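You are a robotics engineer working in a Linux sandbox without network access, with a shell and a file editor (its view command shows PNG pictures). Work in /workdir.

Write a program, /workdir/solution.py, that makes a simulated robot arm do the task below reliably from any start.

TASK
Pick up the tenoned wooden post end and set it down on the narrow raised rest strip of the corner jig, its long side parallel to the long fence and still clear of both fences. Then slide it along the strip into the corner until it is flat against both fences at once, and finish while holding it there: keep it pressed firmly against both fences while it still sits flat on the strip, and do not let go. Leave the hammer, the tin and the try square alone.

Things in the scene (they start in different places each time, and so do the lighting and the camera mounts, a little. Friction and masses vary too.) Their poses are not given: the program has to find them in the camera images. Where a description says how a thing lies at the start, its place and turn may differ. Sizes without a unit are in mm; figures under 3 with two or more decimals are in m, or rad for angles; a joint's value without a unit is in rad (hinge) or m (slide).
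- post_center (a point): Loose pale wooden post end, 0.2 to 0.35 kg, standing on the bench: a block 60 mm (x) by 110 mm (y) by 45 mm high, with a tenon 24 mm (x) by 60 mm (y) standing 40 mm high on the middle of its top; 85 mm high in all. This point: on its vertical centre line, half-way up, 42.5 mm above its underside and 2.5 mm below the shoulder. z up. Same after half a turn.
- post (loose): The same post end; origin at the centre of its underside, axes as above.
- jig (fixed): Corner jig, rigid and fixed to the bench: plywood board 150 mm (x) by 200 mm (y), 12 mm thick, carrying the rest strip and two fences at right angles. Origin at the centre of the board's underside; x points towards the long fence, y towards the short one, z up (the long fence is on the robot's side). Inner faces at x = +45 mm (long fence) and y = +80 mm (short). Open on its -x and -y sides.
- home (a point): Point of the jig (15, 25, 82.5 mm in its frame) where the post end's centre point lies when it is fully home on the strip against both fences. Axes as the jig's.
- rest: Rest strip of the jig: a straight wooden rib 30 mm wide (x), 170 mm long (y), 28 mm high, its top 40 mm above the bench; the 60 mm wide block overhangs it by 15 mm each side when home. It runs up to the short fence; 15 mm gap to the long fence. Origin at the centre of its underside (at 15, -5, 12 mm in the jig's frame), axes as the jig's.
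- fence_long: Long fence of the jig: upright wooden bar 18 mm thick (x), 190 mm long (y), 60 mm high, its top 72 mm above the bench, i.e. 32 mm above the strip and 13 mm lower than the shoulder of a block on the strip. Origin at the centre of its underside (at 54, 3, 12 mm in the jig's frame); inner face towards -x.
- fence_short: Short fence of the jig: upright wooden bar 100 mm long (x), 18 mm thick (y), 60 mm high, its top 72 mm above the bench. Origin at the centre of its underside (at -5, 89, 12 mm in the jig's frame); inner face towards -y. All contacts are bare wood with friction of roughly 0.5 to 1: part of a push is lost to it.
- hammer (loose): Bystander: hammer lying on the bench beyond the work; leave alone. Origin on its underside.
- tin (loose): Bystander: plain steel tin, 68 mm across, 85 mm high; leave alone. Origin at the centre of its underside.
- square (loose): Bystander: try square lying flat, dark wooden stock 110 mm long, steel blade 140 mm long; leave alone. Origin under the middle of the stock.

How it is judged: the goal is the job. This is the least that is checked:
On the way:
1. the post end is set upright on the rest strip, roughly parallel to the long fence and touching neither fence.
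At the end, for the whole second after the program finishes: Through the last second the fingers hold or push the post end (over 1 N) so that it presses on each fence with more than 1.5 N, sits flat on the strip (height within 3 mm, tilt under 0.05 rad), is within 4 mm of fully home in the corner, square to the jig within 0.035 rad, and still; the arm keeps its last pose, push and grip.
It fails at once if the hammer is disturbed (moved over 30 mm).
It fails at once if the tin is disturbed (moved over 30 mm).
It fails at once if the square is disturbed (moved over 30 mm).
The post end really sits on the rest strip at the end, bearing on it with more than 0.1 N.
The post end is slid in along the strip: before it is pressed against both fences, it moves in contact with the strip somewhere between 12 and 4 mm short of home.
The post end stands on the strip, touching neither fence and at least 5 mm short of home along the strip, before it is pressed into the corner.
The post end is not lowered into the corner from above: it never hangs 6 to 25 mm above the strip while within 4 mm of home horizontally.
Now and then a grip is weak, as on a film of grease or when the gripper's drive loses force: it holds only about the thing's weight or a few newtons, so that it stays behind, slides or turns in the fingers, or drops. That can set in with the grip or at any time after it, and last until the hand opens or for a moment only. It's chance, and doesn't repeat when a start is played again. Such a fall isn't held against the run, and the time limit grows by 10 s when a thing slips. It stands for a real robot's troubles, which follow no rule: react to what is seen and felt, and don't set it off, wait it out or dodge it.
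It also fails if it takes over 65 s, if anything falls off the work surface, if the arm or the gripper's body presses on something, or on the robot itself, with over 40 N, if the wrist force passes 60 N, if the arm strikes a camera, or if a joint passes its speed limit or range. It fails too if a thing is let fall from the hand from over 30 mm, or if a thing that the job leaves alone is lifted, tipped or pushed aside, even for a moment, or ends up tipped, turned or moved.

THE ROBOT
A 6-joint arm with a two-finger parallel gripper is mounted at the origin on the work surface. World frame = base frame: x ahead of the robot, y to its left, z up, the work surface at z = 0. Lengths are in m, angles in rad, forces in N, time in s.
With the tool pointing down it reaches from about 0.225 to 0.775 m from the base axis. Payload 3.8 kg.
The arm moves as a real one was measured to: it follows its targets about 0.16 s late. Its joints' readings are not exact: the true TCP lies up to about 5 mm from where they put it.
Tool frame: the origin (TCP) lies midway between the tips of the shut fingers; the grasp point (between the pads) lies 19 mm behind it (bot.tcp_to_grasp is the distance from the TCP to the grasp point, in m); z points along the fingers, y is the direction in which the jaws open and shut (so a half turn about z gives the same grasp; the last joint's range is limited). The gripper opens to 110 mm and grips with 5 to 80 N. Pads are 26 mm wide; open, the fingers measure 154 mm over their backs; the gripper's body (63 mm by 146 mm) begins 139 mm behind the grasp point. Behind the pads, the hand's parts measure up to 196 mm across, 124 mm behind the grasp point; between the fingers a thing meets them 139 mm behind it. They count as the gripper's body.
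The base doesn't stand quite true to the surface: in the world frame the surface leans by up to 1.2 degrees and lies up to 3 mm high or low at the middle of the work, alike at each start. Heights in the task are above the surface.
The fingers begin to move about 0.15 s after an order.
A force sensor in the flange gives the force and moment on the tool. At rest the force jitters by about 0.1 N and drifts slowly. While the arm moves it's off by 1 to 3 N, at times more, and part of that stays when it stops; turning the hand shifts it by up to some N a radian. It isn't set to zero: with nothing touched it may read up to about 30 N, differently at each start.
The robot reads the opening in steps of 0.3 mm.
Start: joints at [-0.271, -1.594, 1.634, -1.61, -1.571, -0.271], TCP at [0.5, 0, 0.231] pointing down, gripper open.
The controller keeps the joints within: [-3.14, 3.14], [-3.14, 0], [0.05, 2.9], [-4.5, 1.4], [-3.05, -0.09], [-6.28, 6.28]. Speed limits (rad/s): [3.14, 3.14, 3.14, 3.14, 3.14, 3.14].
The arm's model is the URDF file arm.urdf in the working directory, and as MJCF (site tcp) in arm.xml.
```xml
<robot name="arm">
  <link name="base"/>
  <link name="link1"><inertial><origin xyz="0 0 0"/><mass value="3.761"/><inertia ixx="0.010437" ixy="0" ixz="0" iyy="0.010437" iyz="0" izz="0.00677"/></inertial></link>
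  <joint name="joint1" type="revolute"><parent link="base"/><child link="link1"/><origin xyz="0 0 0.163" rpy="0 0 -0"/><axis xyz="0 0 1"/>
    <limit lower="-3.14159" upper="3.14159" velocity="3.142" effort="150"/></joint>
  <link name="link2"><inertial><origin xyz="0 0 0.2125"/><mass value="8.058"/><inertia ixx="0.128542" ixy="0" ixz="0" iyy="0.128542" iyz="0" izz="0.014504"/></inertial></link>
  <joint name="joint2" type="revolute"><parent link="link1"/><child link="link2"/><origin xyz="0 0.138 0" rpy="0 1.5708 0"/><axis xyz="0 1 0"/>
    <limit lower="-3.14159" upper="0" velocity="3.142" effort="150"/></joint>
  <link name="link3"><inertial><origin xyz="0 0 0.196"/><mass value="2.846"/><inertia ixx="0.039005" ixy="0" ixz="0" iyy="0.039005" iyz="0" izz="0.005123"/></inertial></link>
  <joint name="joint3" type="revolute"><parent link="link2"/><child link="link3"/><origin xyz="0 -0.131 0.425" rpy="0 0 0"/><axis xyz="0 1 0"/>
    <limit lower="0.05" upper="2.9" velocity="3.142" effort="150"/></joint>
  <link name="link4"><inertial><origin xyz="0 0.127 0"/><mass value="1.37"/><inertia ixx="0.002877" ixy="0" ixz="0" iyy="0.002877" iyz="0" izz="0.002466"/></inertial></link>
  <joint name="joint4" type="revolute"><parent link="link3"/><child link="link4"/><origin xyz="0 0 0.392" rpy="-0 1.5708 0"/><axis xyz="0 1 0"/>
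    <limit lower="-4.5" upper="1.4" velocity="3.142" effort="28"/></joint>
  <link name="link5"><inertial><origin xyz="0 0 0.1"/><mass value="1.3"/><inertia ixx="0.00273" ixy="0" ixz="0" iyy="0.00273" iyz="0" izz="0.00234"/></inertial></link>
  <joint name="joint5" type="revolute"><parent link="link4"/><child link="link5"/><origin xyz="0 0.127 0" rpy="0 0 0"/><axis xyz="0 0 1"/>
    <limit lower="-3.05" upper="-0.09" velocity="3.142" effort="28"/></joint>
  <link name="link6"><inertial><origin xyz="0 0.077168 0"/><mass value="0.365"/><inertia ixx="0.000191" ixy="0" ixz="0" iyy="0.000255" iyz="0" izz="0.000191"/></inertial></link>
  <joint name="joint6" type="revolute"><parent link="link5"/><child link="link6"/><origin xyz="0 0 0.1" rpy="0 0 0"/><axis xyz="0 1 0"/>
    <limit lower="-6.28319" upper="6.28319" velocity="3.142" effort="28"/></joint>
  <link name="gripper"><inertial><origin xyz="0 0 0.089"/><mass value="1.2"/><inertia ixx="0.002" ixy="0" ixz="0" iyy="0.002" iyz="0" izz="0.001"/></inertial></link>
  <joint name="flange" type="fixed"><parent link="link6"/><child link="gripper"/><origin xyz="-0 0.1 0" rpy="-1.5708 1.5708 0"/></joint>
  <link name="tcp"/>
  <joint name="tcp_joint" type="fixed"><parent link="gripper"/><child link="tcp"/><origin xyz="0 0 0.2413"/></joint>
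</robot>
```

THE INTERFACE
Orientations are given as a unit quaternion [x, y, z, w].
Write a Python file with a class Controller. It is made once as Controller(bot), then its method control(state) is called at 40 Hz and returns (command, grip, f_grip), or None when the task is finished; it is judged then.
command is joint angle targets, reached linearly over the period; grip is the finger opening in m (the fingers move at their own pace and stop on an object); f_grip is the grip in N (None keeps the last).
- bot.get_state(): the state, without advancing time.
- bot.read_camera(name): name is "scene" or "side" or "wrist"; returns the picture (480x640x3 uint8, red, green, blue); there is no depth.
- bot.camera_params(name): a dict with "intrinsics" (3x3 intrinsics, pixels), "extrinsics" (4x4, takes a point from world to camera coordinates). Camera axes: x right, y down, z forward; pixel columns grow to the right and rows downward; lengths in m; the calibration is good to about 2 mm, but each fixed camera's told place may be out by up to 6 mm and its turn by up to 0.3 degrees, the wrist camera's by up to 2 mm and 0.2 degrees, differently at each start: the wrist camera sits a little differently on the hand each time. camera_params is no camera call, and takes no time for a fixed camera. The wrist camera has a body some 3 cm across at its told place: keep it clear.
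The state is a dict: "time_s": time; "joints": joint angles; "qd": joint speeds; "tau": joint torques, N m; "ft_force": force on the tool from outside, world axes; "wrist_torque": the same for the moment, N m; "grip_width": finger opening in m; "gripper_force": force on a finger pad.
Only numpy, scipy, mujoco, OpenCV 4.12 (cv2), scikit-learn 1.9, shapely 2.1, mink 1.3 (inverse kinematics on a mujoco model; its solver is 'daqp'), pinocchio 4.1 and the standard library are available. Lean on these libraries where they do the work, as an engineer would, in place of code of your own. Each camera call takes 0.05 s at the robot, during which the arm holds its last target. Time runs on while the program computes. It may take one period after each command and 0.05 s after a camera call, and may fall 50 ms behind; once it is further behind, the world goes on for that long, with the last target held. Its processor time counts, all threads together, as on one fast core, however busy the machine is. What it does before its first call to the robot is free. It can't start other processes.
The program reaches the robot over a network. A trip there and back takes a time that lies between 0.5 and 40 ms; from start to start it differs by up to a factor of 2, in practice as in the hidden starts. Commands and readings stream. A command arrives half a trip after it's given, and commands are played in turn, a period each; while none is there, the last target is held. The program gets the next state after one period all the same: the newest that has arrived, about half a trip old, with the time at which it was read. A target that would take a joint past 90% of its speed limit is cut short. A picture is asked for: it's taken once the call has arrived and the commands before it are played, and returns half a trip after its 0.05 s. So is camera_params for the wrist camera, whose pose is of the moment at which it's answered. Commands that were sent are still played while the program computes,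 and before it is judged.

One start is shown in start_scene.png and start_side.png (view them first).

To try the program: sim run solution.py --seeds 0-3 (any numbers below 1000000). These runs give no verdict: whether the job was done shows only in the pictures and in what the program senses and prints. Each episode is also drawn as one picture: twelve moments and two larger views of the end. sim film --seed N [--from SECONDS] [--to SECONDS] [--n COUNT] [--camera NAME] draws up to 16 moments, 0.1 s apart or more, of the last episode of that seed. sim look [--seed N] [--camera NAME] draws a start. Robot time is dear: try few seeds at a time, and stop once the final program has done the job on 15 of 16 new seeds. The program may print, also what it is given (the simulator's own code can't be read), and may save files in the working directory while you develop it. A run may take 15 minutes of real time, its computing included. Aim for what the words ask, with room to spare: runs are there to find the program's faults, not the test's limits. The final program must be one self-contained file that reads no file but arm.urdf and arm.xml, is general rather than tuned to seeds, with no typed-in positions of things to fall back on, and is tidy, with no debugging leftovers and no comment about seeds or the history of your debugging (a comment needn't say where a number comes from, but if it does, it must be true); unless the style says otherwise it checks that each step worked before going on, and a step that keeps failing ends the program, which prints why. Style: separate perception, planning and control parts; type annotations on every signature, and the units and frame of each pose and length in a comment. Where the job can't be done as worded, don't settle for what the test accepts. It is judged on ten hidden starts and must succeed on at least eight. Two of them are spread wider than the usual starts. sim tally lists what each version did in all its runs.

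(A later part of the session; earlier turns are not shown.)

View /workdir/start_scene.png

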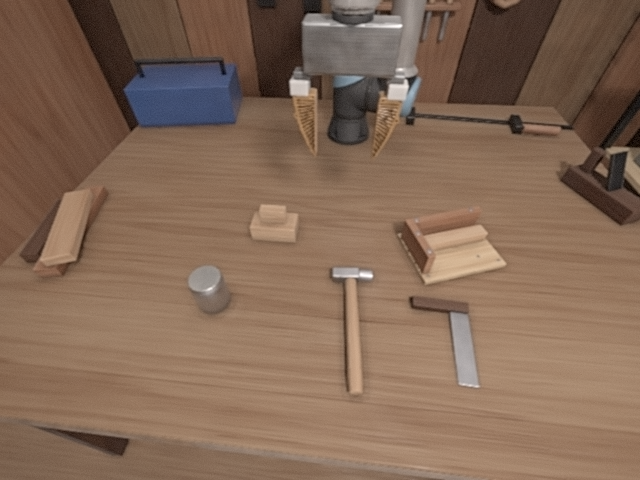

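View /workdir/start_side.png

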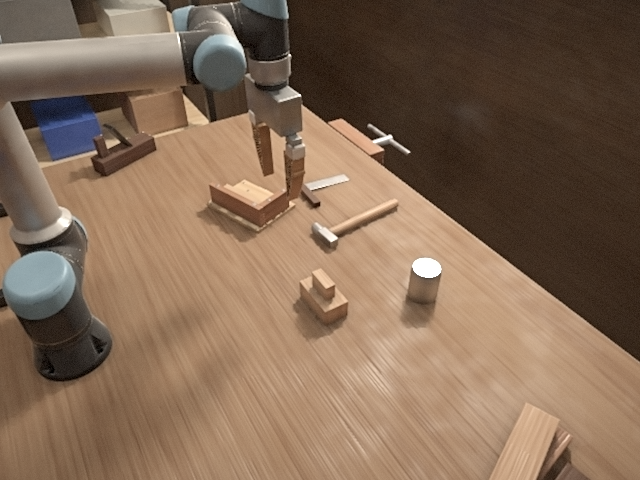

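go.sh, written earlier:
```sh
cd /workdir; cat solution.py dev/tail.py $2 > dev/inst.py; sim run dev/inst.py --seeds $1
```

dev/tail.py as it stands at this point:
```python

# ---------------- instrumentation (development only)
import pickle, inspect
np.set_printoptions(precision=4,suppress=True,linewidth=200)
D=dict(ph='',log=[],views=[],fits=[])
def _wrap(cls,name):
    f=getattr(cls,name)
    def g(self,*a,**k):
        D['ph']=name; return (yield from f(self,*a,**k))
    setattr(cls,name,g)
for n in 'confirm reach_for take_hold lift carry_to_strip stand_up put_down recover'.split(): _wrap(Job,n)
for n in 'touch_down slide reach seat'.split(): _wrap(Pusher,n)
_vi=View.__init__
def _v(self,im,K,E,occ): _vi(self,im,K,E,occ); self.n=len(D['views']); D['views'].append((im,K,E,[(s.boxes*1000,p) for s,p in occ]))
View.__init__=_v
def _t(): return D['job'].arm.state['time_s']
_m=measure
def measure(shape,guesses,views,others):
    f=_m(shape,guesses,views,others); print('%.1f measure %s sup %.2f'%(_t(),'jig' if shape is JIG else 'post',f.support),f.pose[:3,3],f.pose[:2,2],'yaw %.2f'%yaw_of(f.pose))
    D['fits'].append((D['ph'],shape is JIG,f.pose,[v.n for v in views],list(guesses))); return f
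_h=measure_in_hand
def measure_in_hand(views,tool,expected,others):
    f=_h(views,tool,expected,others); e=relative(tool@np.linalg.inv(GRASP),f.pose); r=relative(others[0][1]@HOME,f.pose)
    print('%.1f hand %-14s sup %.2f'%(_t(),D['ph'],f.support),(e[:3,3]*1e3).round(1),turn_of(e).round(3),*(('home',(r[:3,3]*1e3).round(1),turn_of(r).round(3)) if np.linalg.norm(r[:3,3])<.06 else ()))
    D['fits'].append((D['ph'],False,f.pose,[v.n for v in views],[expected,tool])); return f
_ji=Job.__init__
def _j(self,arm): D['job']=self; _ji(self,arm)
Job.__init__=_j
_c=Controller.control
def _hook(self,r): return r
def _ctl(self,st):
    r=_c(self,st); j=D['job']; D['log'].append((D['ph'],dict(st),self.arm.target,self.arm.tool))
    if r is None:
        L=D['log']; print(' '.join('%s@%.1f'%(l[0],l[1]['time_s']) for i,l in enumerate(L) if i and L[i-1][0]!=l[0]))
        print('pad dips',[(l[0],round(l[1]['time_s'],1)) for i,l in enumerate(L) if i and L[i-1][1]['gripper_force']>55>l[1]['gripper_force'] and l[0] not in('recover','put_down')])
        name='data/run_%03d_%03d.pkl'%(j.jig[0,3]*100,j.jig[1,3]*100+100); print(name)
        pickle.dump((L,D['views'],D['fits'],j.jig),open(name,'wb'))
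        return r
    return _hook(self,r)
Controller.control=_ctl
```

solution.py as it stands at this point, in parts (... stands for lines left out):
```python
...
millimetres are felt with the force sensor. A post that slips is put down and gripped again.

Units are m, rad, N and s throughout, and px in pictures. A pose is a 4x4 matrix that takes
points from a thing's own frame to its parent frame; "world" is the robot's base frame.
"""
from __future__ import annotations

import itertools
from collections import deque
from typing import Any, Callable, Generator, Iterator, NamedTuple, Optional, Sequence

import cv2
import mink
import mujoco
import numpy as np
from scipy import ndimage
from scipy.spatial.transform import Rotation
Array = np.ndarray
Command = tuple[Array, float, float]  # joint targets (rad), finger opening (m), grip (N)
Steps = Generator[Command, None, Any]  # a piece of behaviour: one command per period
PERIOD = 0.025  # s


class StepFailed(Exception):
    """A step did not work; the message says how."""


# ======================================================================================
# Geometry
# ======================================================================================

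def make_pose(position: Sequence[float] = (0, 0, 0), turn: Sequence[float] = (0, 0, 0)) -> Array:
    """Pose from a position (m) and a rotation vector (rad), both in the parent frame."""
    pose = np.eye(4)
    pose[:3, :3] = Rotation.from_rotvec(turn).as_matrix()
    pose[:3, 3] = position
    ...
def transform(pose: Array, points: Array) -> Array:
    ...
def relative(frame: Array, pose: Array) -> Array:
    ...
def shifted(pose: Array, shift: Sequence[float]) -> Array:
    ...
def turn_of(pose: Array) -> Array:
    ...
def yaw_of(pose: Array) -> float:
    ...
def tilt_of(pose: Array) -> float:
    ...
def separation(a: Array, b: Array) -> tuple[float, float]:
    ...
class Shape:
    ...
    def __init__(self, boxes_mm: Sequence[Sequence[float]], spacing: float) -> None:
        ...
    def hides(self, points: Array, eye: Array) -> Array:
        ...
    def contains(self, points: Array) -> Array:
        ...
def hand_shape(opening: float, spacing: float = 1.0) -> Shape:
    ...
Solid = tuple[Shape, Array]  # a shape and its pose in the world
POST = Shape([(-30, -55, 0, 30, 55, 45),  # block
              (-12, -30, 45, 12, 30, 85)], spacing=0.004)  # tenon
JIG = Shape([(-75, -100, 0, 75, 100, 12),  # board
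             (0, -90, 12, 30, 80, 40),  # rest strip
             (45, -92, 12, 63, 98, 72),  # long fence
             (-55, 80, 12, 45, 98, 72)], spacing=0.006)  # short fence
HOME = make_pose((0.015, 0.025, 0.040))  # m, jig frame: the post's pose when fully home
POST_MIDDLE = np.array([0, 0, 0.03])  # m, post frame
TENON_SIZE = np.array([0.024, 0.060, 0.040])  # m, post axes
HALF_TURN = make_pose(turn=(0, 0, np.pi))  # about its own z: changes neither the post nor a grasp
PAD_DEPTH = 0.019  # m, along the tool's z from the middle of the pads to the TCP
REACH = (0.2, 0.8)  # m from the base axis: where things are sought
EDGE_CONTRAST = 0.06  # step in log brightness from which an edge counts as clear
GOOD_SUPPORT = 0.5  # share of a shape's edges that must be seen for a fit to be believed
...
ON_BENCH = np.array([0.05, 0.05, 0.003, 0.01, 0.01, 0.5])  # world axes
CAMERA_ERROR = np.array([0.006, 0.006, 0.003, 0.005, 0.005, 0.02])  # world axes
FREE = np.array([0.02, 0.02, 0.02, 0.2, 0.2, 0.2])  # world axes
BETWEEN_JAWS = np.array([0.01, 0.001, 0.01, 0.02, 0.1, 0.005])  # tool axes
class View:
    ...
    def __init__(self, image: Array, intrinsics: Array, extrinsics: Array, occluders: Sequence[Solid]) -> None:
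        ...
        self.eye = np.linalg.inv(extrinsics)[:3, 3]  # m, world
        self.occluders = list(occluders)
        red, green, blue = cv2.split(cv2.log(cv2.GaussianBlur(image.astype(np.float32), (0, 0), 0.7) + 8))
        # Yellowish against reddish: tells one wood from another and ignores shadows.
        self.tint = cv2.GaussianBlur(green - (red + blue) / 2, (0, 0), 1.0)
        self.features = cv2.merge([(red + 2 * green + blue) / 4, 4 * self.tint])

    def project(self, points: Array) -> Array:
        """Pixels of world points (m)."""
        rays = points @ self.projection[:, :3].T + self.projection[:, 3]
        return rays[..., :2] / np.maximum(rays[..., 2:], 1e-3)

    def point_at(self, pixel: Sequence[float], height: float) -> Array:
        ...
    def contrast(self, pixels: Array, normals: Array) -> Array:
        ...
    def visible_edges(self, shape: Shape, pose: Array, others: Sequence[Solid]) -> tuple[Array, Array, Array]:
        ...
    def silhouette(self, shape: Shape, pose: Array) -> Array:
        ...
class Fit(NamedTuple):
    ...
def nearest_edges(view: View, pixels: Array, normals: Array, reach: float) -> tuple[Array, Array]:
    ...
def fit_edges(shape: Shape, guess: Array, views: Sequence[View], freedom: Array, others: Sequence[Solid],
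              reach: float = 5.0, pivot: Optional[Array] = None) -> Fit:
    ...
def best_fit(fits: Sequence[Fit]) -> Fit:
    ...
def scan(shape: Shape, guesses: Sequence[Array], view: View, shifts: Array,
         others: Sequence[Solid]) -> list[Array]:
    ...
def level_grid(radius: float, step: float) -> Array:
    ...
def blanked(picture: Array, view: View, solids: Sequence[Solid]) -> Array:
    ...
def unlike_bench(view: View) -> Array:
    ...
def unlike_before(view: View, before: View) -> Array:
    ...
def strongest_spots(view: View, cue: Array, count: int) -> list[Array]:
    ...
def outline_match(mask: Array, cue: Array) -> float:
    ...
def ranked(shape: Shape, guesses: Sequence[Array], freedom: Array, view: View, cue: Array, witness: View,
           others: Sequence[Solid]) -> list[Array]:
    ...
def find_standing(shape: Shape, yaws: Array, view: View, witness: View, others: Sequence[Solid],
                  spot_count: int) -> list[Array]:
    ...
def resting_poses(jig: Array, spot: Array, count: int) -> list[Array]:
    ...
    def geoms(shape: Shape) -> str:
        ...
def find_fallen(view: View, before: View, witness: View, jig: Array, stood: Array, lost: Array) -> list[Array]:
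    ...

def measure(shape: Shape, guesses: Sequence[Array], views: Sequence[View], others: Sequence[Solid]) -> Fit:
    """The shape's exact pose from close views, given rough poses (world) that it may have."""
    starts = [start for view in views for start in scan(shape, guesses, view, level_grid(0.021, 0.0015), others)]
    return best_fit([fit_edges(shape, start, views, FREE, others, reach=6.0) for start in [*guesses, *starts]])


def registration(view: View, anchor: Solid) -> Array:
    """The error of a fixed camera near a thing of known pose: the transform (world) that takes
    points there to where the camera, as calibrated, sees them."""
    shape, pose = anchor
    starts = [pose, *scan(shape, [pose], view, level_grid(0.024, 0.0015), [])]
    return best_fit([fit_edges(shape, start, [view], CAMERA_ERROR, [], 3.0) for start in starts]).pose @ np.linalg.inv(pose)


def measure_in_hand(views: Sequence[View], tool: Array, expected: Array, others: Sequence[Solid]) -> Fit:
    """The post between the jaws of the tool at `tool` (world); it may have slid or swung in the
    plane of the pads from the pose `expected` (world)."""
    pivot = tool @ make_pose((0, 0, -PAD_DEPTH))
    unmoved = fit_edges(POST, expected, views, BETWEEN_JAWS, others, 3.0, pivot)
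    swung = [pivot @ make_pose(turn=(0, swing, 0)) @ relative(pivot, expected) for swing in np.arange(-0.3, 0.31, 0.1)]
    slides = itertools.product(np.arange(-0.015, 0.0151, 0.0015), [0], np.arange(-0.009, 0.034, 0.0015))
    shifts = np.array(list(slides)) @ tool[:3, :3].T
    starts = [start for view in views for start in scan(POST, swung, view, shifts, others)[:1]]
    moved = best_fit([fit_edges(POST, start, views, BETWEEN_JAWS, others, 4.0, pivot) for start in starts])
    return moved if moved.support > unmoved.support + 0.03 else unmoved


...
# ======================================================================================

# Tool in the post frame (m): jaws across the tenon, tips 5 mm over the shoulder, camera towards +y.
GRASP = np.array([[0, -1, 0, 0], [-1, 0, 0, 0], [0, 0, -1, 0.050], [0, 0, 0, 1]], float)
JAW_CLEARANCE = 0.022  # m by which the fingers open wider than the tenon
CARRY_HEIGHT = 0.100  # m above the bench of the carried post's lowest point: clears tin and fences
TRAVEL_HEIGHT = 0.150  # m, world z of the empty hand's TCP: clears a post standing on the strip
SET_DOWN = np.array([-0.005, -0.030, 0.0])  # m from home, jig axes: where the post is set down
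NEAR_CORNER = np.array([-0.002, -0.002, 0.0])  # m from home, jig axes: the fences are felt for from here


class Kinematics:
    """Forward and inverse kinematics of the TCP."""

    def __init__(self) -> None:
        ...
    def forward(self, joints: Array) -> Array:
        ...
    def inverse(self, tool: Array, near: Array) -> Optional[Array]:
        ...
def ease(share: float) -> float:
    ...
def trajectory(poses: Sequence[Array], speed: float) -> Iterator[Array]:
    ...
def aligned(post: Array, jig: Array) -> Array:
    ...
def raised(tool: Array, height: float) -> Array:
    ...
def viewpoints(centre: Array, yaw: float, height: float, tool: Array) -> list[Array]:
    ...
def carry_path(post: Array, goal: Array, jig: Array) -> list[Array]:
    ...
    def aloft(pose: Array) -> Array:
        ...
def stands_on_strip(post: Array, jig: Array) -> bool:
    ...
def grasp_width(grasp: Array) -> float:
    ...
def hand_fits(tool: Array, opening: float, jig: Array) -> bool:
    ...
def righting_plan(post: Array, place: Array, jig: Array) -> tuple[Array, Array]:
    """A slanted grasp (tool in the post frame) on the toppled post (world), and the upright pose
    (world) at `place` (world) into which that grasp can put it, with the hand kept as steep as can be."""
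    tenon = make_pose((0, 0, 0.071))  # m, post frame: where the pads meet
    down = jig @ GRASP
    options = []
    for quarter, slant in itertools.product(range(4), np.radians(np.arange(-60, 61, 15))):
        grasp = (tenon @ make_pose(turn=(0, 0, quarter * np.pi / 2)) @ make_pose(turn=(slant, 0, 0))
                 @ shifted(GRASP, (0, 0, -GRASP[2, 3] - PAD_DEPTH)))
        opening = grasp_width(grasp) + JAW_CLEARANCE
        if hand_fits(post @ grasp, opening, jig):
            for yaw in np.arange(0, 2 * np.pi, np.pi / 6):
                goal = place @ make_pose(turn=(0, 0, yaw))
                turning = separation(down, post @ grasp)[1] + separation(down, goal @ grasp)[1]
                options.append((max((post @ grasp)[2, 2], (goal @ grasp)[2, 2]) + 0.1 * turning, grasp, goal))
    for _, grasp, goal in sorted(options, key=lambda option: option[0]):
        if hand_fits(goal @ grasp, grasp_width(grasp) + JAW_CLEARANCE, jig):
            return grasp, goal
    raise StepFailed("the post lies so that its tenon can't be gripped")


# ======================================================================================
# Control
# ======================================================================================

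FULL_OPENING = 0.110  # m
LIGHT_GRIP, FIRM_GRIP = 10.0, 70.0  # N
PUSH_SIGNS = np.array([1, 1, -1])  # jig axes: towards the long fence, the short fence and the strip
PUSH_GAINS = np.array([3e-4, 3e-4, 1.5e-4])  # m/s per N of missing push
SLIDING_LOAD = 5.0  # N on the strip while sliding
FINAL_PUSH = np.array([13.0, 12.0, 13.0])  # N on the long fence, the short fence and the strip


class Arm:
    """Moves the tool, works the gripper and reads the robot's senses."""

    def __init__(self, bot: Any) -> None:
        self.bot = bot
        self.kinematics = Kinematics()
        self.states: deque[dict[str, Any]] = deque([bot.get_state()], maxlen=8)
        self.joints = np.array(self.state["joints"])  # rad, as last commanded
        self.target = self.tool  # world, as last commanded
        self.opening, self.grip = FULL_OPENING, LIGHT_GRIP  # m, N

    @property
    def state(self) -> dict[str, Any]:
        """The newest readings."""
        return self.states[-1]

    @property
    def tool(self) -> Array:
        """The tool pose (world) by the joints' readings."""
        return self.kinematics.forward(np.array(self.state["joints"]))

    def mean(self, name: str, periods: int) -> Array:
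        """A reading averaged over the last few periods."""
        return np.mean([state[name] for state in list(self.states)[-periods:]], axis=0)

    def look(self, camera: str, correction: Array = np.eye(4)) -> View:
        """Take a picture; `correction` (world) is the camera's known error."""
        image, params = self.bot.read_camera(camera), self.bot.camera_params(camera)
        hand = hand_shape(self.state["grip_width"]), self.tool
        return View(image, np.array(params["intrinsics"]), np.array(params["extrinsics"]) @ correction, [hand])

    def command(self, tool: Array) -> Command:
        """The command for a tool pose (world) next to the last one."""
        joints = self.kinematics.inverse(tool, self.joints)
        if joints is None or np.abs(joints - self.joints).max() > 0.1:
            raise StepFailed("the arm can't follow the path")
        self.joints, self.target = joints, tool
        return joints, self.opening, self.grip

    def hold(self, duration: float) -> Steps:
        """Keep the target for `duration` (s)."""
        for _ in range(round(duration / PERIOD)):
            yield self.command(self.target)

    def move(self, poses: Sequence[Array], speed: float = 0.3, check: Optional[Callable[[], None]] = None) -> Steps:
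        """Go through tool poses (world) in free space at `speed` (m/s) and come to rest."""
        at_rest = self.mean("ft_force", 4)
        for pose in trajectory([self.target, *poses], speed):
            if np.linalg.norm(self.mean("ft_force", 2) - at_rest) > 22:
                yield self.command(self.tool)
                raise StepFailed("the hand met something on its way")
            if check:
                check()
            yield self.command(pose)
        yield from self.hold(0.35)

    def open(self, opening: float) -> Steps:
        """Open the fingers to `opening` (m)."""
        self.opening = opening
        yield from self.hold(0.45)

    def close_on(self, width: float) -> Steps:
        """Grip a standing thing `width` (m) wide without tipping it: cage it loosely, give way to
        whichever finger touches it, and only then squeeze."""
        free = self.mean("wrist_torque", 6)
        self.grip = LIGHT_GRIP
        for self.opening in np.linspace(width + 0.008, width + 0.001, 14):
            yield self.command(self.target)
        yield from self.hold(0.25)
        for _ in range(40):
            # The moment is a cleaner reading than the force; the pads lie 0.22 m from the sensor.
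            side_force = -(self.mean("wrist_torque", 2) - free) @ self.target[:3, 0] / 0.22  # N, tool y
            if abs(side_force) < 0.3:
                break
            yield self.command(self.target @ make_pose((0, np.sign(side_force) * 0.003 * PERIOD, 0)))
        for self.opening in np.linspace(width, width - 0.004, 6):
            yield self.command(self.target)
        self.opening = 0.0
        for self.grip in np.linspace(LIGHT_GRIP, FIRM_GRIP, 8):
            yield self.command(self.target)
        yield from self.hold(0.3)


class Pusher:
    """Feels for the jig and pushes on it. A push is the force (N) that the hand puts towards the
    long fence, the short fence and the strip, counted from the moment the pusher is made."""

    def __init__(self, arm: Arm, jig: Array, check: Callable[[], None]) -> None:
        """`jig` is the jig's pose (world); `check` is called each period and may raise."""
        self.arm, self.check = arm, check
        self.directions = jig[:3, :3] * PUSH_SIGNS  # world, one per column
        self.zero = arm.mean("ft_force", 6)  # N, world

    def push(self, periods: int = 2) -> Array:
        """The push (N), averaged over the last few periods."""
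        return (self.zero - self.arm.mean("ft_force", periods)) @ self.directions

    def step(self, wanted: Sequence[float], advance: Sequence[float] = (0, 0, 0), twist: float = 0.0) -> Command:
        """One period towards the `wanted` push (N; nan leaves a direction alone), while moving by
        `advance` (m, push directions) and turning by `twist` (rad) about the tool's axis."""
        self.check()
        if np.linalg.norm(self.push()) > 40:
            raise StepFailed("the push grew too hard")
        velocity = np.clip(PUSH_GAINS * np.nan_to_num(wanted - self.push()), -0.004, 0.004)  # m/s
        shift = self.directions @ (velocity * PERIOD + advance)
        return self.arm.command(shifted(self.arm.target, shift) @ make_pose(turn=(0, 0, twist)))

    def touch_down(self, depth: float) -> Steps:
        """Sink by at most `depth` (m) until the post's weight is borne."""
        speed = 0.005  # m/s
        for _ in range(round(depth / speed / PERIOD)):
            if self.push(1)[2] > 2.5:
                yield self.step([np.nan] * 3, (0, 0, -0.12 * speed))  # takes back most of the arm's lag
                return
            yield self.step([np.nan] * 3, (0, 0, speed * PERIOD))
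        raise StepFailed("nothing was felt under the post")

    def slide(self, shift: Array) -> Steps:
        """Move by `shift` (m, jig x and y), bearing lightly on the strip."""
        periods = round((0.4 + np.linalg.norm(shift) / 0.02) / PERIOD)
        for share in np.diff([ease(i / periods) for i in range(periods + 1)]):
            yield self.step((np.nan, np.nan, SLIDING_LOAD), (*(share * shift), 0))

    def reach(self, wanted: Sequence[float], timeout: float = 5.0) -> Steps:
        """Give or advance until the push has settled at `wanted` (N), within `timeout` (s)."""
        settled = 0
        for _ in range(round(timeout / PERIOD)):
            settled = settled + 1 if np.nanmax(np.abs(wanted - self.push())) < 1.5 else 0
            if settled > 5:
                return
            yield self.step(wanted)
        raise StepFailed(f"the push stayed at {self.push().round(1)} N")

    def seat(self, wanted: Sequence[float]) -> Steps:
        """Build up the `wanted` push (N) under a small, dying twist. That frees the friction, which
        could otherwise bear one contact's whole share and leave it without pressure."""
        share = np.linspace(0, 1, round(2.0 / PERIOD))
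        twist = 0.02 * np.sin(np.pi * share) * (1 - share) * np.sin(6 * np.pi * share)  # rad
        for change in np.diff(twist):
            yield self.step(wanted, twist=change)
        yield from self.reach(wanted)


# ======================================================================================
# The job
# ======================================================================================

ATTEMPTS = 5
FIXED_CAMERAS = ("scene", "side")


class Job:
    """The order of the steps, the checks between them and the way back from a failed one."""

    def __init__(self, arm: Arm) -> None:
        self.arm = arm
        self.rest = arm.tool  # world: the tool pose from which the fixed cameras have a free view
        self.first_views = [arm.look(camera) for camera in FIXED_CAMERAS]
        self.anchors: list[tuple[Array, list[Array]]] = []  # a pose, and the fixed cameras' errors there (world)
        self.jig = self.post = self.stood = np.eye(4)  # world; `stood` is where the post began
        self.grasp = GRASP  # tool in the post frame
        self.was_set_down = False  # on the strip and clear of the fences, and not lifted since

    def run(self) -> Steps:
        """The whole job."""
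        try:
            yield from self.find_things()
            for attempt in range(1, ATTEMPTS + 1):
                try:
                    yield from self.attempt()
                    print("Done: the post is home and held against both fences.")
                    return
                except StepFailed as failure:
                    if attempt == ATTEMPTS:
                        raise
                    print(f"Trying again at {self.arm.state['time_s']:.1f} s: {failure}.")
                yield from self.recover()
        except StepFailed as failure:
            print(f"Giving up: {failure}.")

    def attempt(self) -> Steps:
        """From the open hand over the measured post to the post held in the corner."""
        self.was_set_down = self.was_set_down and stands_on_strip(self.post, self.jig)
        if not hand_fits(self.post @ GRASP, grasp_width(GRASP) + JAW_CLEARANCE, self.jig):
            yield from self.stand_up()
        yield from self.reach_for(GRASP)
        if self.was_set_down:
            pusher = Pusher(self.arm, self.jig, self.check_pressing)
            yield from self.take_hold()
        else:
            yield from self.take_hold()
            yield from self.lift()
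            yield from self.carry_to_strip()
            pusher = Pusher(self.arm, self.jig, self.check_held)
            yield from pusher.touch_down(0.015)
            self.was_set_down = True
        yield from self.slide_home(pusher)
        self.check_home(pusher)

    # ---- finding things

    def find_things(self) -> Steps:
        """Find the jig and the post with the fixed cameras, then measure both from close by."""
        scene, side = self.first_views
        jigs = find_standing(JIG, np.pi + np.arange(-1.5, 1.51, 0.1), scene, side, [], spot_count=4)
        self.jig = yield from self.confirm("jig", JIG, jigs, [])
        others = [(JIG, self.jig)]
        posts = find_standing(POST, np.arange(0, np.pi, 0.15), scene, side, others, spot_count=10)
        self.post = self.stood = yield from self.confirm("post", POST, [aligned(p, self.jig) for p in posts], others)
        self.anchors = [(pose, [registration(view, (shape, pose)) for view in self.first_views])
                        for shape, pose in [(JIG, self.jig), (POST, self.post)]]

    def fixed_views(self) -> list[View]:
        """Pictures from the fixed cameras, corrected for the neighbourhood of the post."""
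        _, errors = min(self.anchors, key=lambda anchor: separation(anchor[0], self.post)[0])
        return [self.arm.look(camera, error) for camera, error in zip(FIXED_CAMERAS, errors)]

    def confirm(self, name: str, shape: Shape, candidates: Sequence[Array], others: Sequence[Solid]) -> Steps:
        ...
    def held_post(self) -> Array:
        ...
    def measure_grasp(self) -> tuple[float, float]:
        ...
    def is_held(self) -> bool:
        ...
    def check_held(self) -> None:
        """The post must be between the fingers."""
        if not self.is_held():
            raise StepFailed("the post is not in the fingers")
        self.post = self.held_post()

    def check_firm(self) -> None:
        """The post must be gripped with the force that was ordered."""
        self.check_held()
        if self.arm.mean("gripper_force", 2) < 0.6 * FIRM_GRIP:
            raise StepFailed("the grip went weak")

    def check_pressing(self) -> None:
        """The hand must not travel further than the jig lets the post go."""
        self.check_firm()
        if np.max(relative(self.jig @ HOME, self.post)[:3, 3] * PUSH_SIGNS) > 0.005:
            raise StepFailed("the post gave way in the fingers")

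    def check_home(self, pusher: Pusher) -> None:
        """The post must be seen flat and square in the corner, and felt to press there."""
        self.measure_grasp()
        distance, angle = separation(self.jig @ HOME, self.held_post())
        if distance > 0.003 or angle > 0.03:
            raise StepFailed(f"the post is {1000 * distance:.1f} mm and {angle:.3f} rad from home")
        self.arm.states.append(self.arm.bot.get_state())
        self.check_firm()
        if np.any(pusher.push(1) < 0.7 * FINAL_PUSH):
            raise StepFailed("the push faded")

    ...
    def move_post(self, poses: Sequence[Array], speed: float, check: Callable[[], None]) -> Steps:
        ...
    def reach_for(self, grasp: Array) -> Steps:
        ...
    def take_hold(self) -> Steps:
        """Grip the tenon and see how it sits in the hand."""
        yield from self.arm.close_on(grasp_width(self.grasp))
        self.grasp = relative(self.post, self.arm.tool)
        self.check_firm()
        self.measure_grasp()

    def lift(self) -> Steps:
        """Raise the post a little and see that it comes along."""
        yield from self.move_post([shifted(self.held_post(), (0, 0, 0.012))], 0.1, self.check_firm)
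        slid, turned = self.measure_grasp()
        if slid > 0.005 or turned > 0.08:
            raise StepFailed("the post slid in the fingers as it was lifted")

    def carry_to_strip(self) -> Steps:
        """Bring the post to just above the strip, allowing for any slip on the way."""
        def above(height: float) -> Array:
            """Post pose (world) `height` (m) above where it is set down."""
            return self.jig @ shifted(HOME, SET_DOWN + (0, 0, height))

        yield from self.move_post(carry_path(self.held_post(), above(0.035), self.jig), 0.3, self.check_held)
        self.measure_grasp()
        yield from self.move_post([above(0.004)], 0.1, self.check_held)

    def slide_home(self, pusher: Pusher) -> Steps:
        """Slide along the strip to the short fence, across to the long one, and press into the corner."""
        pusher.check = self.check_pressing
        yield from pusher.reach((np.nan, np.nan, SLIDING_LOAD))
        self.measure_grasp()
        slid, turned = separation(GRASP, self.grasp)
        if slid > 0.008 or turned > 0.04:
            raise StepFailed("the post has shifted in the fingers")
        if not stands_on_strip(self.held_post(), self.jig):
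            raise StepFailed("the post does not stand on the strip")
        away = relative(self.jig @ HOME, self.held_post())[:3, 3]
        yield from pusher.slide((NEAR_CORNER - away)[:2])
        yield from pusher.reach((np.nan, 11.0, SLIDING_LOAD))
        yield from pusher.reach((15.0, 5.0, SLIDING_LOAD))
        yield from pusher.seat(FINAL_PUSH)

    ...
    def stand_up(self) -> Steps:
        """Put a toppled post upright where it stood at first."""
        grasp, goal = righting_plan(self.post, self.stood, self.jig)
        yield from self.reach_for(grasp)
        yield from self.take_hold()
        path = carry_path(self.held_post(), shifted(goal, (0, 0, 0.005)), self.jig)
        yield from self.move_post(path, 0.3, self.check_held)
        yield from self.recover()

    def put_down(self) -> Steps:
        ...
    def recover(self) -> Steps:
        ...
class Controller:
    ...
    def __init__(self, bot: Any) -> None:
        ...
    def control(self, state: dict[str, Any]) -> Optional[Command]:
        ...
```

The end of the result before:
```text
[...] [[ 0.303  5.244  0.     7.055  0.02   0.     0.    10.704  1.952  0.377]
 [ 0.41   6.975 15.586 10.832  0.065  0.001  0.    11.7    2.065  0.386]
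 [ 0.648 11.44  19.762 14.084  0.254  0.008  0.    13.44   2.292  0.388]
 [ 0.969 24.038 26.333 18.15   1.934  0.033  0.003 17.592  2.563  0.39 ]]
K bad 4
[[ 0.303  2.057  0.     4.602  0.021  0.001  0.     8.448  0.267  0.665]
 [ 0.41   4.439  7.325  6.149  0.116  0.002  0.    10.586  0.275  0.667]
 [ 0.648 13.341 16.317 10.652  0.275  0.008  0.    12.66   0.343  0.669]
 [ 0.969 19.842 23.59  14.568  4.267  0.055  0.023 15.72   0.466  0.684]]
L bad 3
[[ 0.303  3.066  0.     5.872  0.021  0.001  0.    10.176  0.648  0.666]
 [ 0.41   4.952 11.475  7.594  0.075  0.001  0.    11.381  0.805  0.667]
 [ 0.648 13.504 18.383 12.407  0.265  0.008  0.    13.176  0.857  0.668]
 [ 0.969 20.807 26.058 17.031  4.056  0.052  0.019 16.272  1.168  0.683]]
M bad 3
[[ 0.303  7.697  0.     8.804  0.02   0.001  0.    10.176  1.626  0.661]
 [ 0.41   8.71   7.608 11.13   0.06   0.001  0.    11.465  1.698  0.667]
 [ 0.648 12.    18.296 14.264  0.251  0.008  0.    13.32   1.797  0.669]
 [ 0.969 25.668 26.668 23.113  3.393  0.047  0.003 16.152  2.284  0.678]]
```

```bash
cd /workdir; cat > dev/ed.py <<'E'
s=open('solution.py').read()
def rep(a,b):
    global s
    assert a in s,a
    s=s.replace(a,b)
def between(a,b,new):
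    global s
    i=s.index(a); j=s.index(b,i); s=s[:i]+new+s[j:]
def save(): open('solution.py','w').write(s)
E
python3 - <<'E'
exec(open('dev/ed.py').read())
rep('''says how."""
''','''says how."""


class Slipped(StepFailed):
    """The post has moved in the fingers, or left them."""
''')
between("def registration","def measure_in_hand",'''def levelled(pose: Array, normal: Array) -> Array:
    """The pose (world) of a standing thing, turned about its middle until its z lies along `normal` (world)."""
    turn, _ = Rotation.align_vectors(normal @ pose[:3, :3], (0, 0, 1))
    return pose @ make_pose((0, 0, 0.045), turn.as_rotvec()) @ make_pose((0, 0, -0.045))


def registration(view: View, anchor: Solid, radius: float, others: Sequence[Solid]) -> Array:
    """A camera's error, of up to `radius` (m), near a thing of known pose: the transform (world)
    that takes points there to where the camera, as calibrated, sees them."""
    shape, pose = anchor
    starts = [pose, *scan(shape, [pose], view, level_grid(radius, 0.0015), others)]
    seen = best_fit([fit_edges(shape, start, [view], CAMERA_ERROR, others, 3.0) for start in starts])
    return seen.pose @ np.linalg.inv(pose)


''')
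rep('''    def project(self''','''    def corrected(self, error: Array) -> View:
        """The same picture, with the camera's error (a transform, world) allowed for."""
        view = copy.copy(self)
        view.projection = self.projection @ error
        view.eye = transform(np.linalg.inv(error), self.eye)
        return view

    def project(self''')
rep("import itertools","import copy\nimport itertools")
rep(", correction: Array = np.eye(4)",""); rep("Take a picture; `correction` (world) is the camera's known error.","Take a picture."); rep(" @ correction,",",")
rep("self.arm.look(camera, error)","self.arm.look(camera).corrected(error)")
rep("registration(view, (shape, pose))","registration(view, (shape, pose), 0.024, [])")
rep('''        self.post = self.stood = yield from self.confirm("post", POST, [aligned(p, self.jig) for p in posts], others)
''','''        post = yield from self.confirm("post", POST, [aligned(pose, self.jig) for pose in posts], others)
        bench_normal = (self.jig[:3, 2] + post[:3, 2]) / 2
        self.jig = levelled(self.jig, bench_normal)
        self.post = self.stood = levelled(post, bench_normal)
''')
rep("NEAR_CORNER =","RUN_UP = np.array([-0.004, -0.016, 0.0])  # m from home, jig axes: the least that a slide starts from\nNEAR_CORNER =")
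rep("SLIDING_LOAD = 5.0","TWIST_GAIN = 0.02  # rad/s per N m about the tool's axis: lets the fences square the post up\nSLIDING_LOAD = 6.0")
rep("[13.0, 12.0, 13.0]","[13.0, 12.0, 14.0]"); rep("1.5e-4]","1.8e-4]"); rep("twist = 0.02 *","twist = 0.04 *")
rep('''  # N, world

    def push''','''  # N, world
        self.zero_moment = arm.mean("wrist_torque", 6)  # N m, world

    def push''')
rep('''        return self.arm.command(shifted(self.arm.target, shift)''','''        twist += TWIST_GAIN * PERIOD * (self.arm.mean("wrist_torque", 2) - self.zero_moment) @ self.arm.target[:3, 2]
        return self.arm.command(shifted(self.arm.target, shift)''')
between("    def touch_down","    def slide(",'''    def touch_down(self, gap: float) -> Steps:
        """Sink until the post's weight is borne, slowing down as the expected `gap` (m) closes."""
        slow, fast = 0.005, 0.03  # m/s
        while gap > -0.010:
            speed = float(np.clip((gap - 0.001) / 0.25, slow, fast))
            if self.push(1)[2] < 2.5 + 80 * speed:  # the sensor errs more the faster the arm moves
                sink = speed * PERIOD
            else:
                sink = -0.12 * speed  # takes back most of the arm's lag
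            yield self.step([np.nan] * 3, (0, 0, sink))
            gap -= sink
            if sink < 0:
                if speed == slow:
                    return
                fast = slow
                yield from self.arm.hold(0.25)
        raise StepFailed("nothing was felt under the post")

''')
rep("ATTEMPTS = 5\n","ATTEMPTS = 5\nTIME_LIMIT, SLIP_ALLOWANCE = 65.0, 10.0  # s\nSHORTEST_RETRY = 19.0  # s: with less time left, letting go of the post can't lead anywhere\n")
rep("        self.was_set_down = False  # on the strip and clear of the fences, and not lifted since\n","        self.on_strip = False  # whether the strip bears the post\n")
between("    def run(self)","    # ---- finding",'''    def run(self) -> Steps:
        """The whole job."""
        deadline = TIME_LIMIT
        try:
            yield from self.find_things()
            for attempt in range(1, ATTEMPTS + 1):
                try:
                    yield from self.attempt()
                    print("Done: the post is home and held against both fences.")
                    return
                except StepFailed as failure:
                    now = self.arm.state["time_s"]
                    if isinstance(failure, Slipped):
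                        deadline = TIME_LIMIT + SLIP_ALLOWANCE
                    if attempt == ATTEMPTS or now > deadline - SHORTEST_RETRY:
                        raise StepFailed(f"{failure}, in attempt {attempt} at {now:.0f} s") from failure
                    print(f"Trying again at {now:.1f} s: {failure}.")
                yield from self.recover()
        except StepFailed as failure:
            print(f"Giving up: {failure}.")

    def attempt(self) -> Steps:
        """From the open hand over the measured post to the post held in the corner."""
        self.on_strip = stands_on_strip(self.post, self.jig)
        if not hand_fits(self.post @ GRASP, grasp_width(GRASP) + JAW_CLEARANCE, self.jig):
            yield from self.stand_up()
        yield from self.reach_for(GRASP)
        if self.on_strip:
            pusher = Pusher(self.arm, self.jig, self.check_pressing)
            yield from self.take_hold()
        else:
            yield from self.take_hold()
            yield from self.lift()
            yield from self.carry_to_strip()
            pusher = Pusher(self.arm, self.jig, self.check_held)
            yield from pusher.touch_down(HOVER)
            self.on_strip = True
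        yield from self.slide_home(pusher)
        self.check_home(pusher)

''')
rep("SET_DOWN =","HOVER = 0.035  # m above its place at which the carried post stops: more than it can slide in the fingers\nSET_DOWN =")
for m in ("the post is not in the fingers","the grip went weak","the post gave way in the fingers","the post slid in the fingers as","the post has shifted"):
    rep('StepFailed("'+m,'Slipped("'+m)
rep('''        self.measure_grasp()
        distance, angle = separation(self.jig @ HOME, self.held_post())
''','''        views, wrist, jig = self.fixed_views(), self.arm.look("wrist"), (JIG, self.jig)
        # The push bends the arm, so the wrist camera too is referred to the jig.
        views.append(wrist.corrected(registration(wrist, jig, 0.003, [(POST, self.post)])))
        seen = measure_in_hand(views, self.arm.tool, self.post, [jig])
        distance, angle = separation(self.jig @ HOME, seen.pose)
''')
between("    def carry_to_strip","    def slide_home",'''    def carry_over(self, place: Array) -> Steps:
        """Bring the post to hover over the pose `place` (world), allowing for any slip on the way."""
        hover = place @ make_pose((0, 0, HOVER))
        yield from self.move_post(carry_path(self.held_post(), hover, self.jig), 0.3, self.check_held)
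        self.measure_grasp()
        yield from self.move_post([hover], 0.1, self.check_held)

''')
rep("self.carry_to_strip()","self.carry_over(self.jig @ shifted(HOME, SET_DOWN))")
rep('''        yield from pusher.slide((NEAR_CORNER''','''        if away[1] > RUN_UP[1]:
            yield from pusher.slide((RUN_UP - away)[:2])
            away = RUN_UP
        yield from pusher.slide((NEAR_CORNER''')
between("        path = carry_path(self.held_post(), shifted(goal","class Controller",'''        yield from self.carry_over(goal)
        yield from self.recover()

    def put_down(self) -> Steps:
        """Take the push off a post that is pressed on the strip, or lower a hanging one until it is borne."""
        if self.on_strip:
            yield from self.arm.move([self.arm.tool])
            return
        gap = transform(relative(self.jig, self.held_post()), POST.corners)[..., 2].min()  # m, to the bench
        if gap > 0.003:
            yield from self.arm.hold(0.3)
            yield from Pusher(self.arm, self.jig, self.check_held).touch_down(gap)

    def recover(self) -> Steps:
        """Let go of the post where it is borne, and measure it again wherever it is."""
        try:
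            if self.is_held():
                yield from self.put_down()
        except StepFailed as failure:
            print(f"While putting the post down: {failure}.")
        yield from self.arm.open(grasp_width(self.grasp) + JAW_CLEARANCE)
        withdrawn = self.arm.target @ make_pose((0, 0, -0.05))
        yield from self.arm.move([withdrawn, raised(withdrawn, TRAVEL_HEIGHT)])
        self.arm.opening = FULL_OPENING
        try:
            post = yield from self.find_released_post()
        except StepFailed:
            post = yield from self.find_fallen_post()
        post = aligned(post, self.jig)
        self.post = levelled(post, self.jig[:3, 2]) if tilt_of(relative(self.jig, post)) < 0.04 else post

    def find_released_post(self) -> Steps:
        """The post's pose (world), if it stands on the bench or the strip where it left the hand."""
        others = [(JIG, self.jig)]
        left = relative(self.jig, aligned(self.post, self.jig))
        upright = [self.jig @ make_pose((*left[:2, 3], z), (0, 0, yaw_of(left))) for z in (0, HOME[2, 3])]
        fit = measure(POST, upright, [*self.fixed_views(), self.arm.look("wrist")], others)
        return (yield from self.confirm("post", POST, [fit.pose] if fit.support > GOOD_SUPPORT else [], others))

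    def find_fallen_post(self) -> Steps:
        """The post's pose (world), found by what has changed on the bench since the start."""
        yield from self.arm.move([self.rest])
        scene, side = self.fixed_views()
        poses = find_fallen(scene, self.first_views[0], side, self.jig, self.stood, self.post)
        return (yield from self.confirm("post", POST, [aligned(pose, self.jig) for pose in poses], [(JIG, self.jig)]))


''')
save()
E
sed -i 's/carry_to_strip/carry_over/; s/put_down recover/put_down recover find_fallen_post/' dev/tail.py; sh dev/go.sh 3-6
```

```text
seed 3: ran (46.58 s, 3.48 s of it while the program computed)
  peaks (forces smoothed over 0.04 s; joint_speed as a share of its limit): {'wrist_N': 21.78, 'joint_speed': 0.48}
  printed:
    4.4 measure jig sup 0.75 [ 0.5457 -0.3113 -0.0067] [-0.0005 -0.026 ] yaw -3.05
    8.8 measure post sup 0.82 [ 0.5704  0.2038 -0.0021] [-0.0017 -0.0128] yaw 2.47
    11.8 hand take_hold      sup 0.77 [-0.6  0.3 -0.4] [ 0.007  0.003 -0.   ]
    13.0 hand lift           sup 0.78 [-0.6  0.3 -0.2] [ 0.009  0.002 -0.001]
    16.6 hand carry_over     sup 0.74 [-0.8  0.7  1.9] [ 0.004  0.01  -0.002] home [ -5.1 -29.8  36.9] [-0.005  0.008 -0.001]
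    20.1 hand reach          sup 0.77 [-0.9  0.7  1.1] [ 0.008  0.007 -0.001] home [ -5.1 -29.9  -0.3] [ 0.004 -0.003  0.001]
    Trying again at 26.2 s: the post gave way in the fingers.
    28.6 measure post sup 0.70 [ 0.5326 -0.3387  0.0325] [ 0.0347 -0.0037] yaw -3.05
    31.2 measure post sup 0.63 [ 0.5357 -0.3383  0.0325] [-0.0062 -0.0098] yaw -3.05
    34.1 hand take_hold      sup 0.73 [0.3 0.5 0.5] [ 0.013 -0.011 -0.001] home [-1.4  0.1  0.2] [ 0.013 -0.011  0.002]
    35.1 hand reach          sup 0.72 [0.6 0.4 0.5] [ 0.01  -0.018 -0.001] home [-1.1  0.   0.1] [ 0.011 -0.018  0.002]
    44.9 hand reach          sup 0.71 [-0.7  0.1  0.6] [ 0.012 -0.006 -0.001] home [1.3 0.1 0.1] [ 0.011 -0.     0.002]
    Done: the post is home and held against both fences.
    reach_for@8.8 take_hold@10.5 lift@11.8 carry_over@13.0 touch_down@17.6 reach@19.4 slide@20.1 reach@22.2 put_down@26.2 confirm@28.6 reach_for@31.2 take_hold@32.5 reach@34.1 slide@35.1 reach@37.8 seat@42.8 reach@44.8
    pad dips [('take_hold', 11.6)]
    data/run_054_068.pkl
seed 4: ran (30.07 s, 2.88 s of it while the program computed)
  peaks (forces smoothed over 0.04 s; joint_speed as a share of its limit): {'wrist_N': 20.27, 'joint_speed': 0.61}
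  printed:
    4.8 measure jig sup 0.83 [ 0.6719  0.1726 -0.0041] [ 0.0001 -0.0171] yaw 2.73
    8.8 measure post sup 0.70 [ 0.5302 -0.2067 -0.0095] [-0.008  -0.0172] yaw 2.69
    12.0 hand take_hold      sup 0.74 [-0.5  0.9 -0.7] [ 0.01   0.002 -0.   ]
    13.2 hand lift           sup 0.72 [-0.4  0.9 -0.2] [ 0.009  0.002 -0.   ]
    16.4 hand carry_over     sup 0.76 [-0.5  0.1  1.1] [-0.006  0.005  0.001] home [ -4.8 -30.7  36.1] [-0.015  0.001  0.001]
    20.0 hand reach          sup 0.73 [-0.9  0.2  1.5] [-0.004  0.01   0.003] home [ -5.4 -29.9   0.8] [0.002 0.005 0.003]
    28.5 hand reach          sup 0.82 [-0.5  0.   0.8] [0.002 0.009 0.003] home [ 0.1  0.2 -0. ] [0.003 0.012 0.003]
    Done: the post is home and held against both fences.
    reach_for@8.8 take_hold@10.5 lift@12.0 carry_over@13.2 touch_down@17.5 reach@19.3 slide@20.0 reach@22.1 seat@26.4 reach@28.3
    pad dips []
    data/run_067_117.pkl
seed 5: ran (29.92 s, 2.78 s of it while the program computed)
  peaks (forces smoothed over 0.04 s; joint_speed as a share of its limit): {'wrist_N': 20.57, 'joint_speed': 0.61}
  printed:
    4.7 measure jig sup 0.79 [ 0.4753 -0.2211 -0.0084] [-0.0083 -0.0462] yaw 2.94
    9.1 measure post sup 0.75 [ 0.4799  0.3289 -0.002 ] [ 0.004  -0.0169] yaw 1.91
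    12.0 hand take_hold      sup 0.84 [0.1 0.1 0.1] [ 0.009 -0.002  0.001]
    13.2 hand lift           sup 0.83 [ 0.2  0.3 -0.1] [ 0.013 -0.003  0.001]
    16.9 hand carry_over     sup 0.71 [-0.5  0.  -0.2] [0.014 0.01  0.002] home [ -5.4 -30.4  34.7] [0.001 0.012 0.001]
    20.4 hand reach          sup 0.74 [-0.4 -0.   0.3] [0.014 0.01  0.002] home [ -4.9 -30.1   1.3] [-0.    -0.001  0.   ]
    28.3 hand reach          sup 0.80 [-0.9  1.9 -0.3] [0.023 0.012 0.003] home [ 0.3 -0.5  0.5] [0.007 0.008 0.003]
    Done: the post is home and held against both fences.
    reach_for@9.1 take_hold@10.8 lift@12.0 carry_over@13.2 touch_down@18.0 reach@19.7 slide@20.4 reach@22.5 seat@26.2 reach@28.2
    pad dips []
    data/run_047_077.pkl
seed 6: ran (28.2 s, 2.77 s of it while the program computed)
  peaks (forces smoothed over 0.04 s; joint_speed as a share of its limit): {'wrist_N': 20.82, 'joint_speed': 0.54}
  printed:
    4.5 measure jig sup 0.88 [ 0.6092  0.1076 -0.0009] [-0.0073 -0.0151] yaw 3.02
    8.0 measure post sup 0.69 [ 0.63   -0.1668 -0.0052] [-0.0086 -0.0243] yaw -2.66
    10.9 hand take_hold      sup 0.69 [ 0.  -0.9  0.5] [-0.018 -0.004 -0.001]
    12.1 hand lift           sup 0.74 [ 0.7 -0.3  0.8] [-0.009 -0.015 -0.002]
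    14.9 hand carry_over     sup 0.73 [ 0.5 -0.1  2.5] [-0.005  0.    -0.002] home [ -4.9 -29.8  36.4] [ 0.004  0.015 -0.001]
    18.3 hand reach          sup 0.70 [ 0.2 -0.7  2.1] [-0.011  0.005 -0.001] home [ -5.3 -30.6   0.7] [-0.006  0.005  0.   ]
    26.6 hand reach          sup 0.78 [-0.3 -0.3  1.9] [ 0.001  0.007 -0.001] home [-0.4  0.3  0.7] [0.003 0.014 0.002]
    Done: the post is home and held against both fences.
    reach_for@8.0 take_hold@9.7 lift@10.9 carry_over@12.1 touch_down@16.0 reach@17.7 slide@18.3 reach@20.5 seat@24.5 reach@26.4
    pad dips []
    data/run_060_110.pkl
seed 3 drawn, picture: /workdir/pics/film_15_3.png
seed 4 drawn, picture: /workdir/pics/film_15_4.png
seed 5 drawn, picture: /workdir/pics/film_15_5.png
seed 6 drawn, picture: /workdir/pics/film_15_6.png
4 run
```

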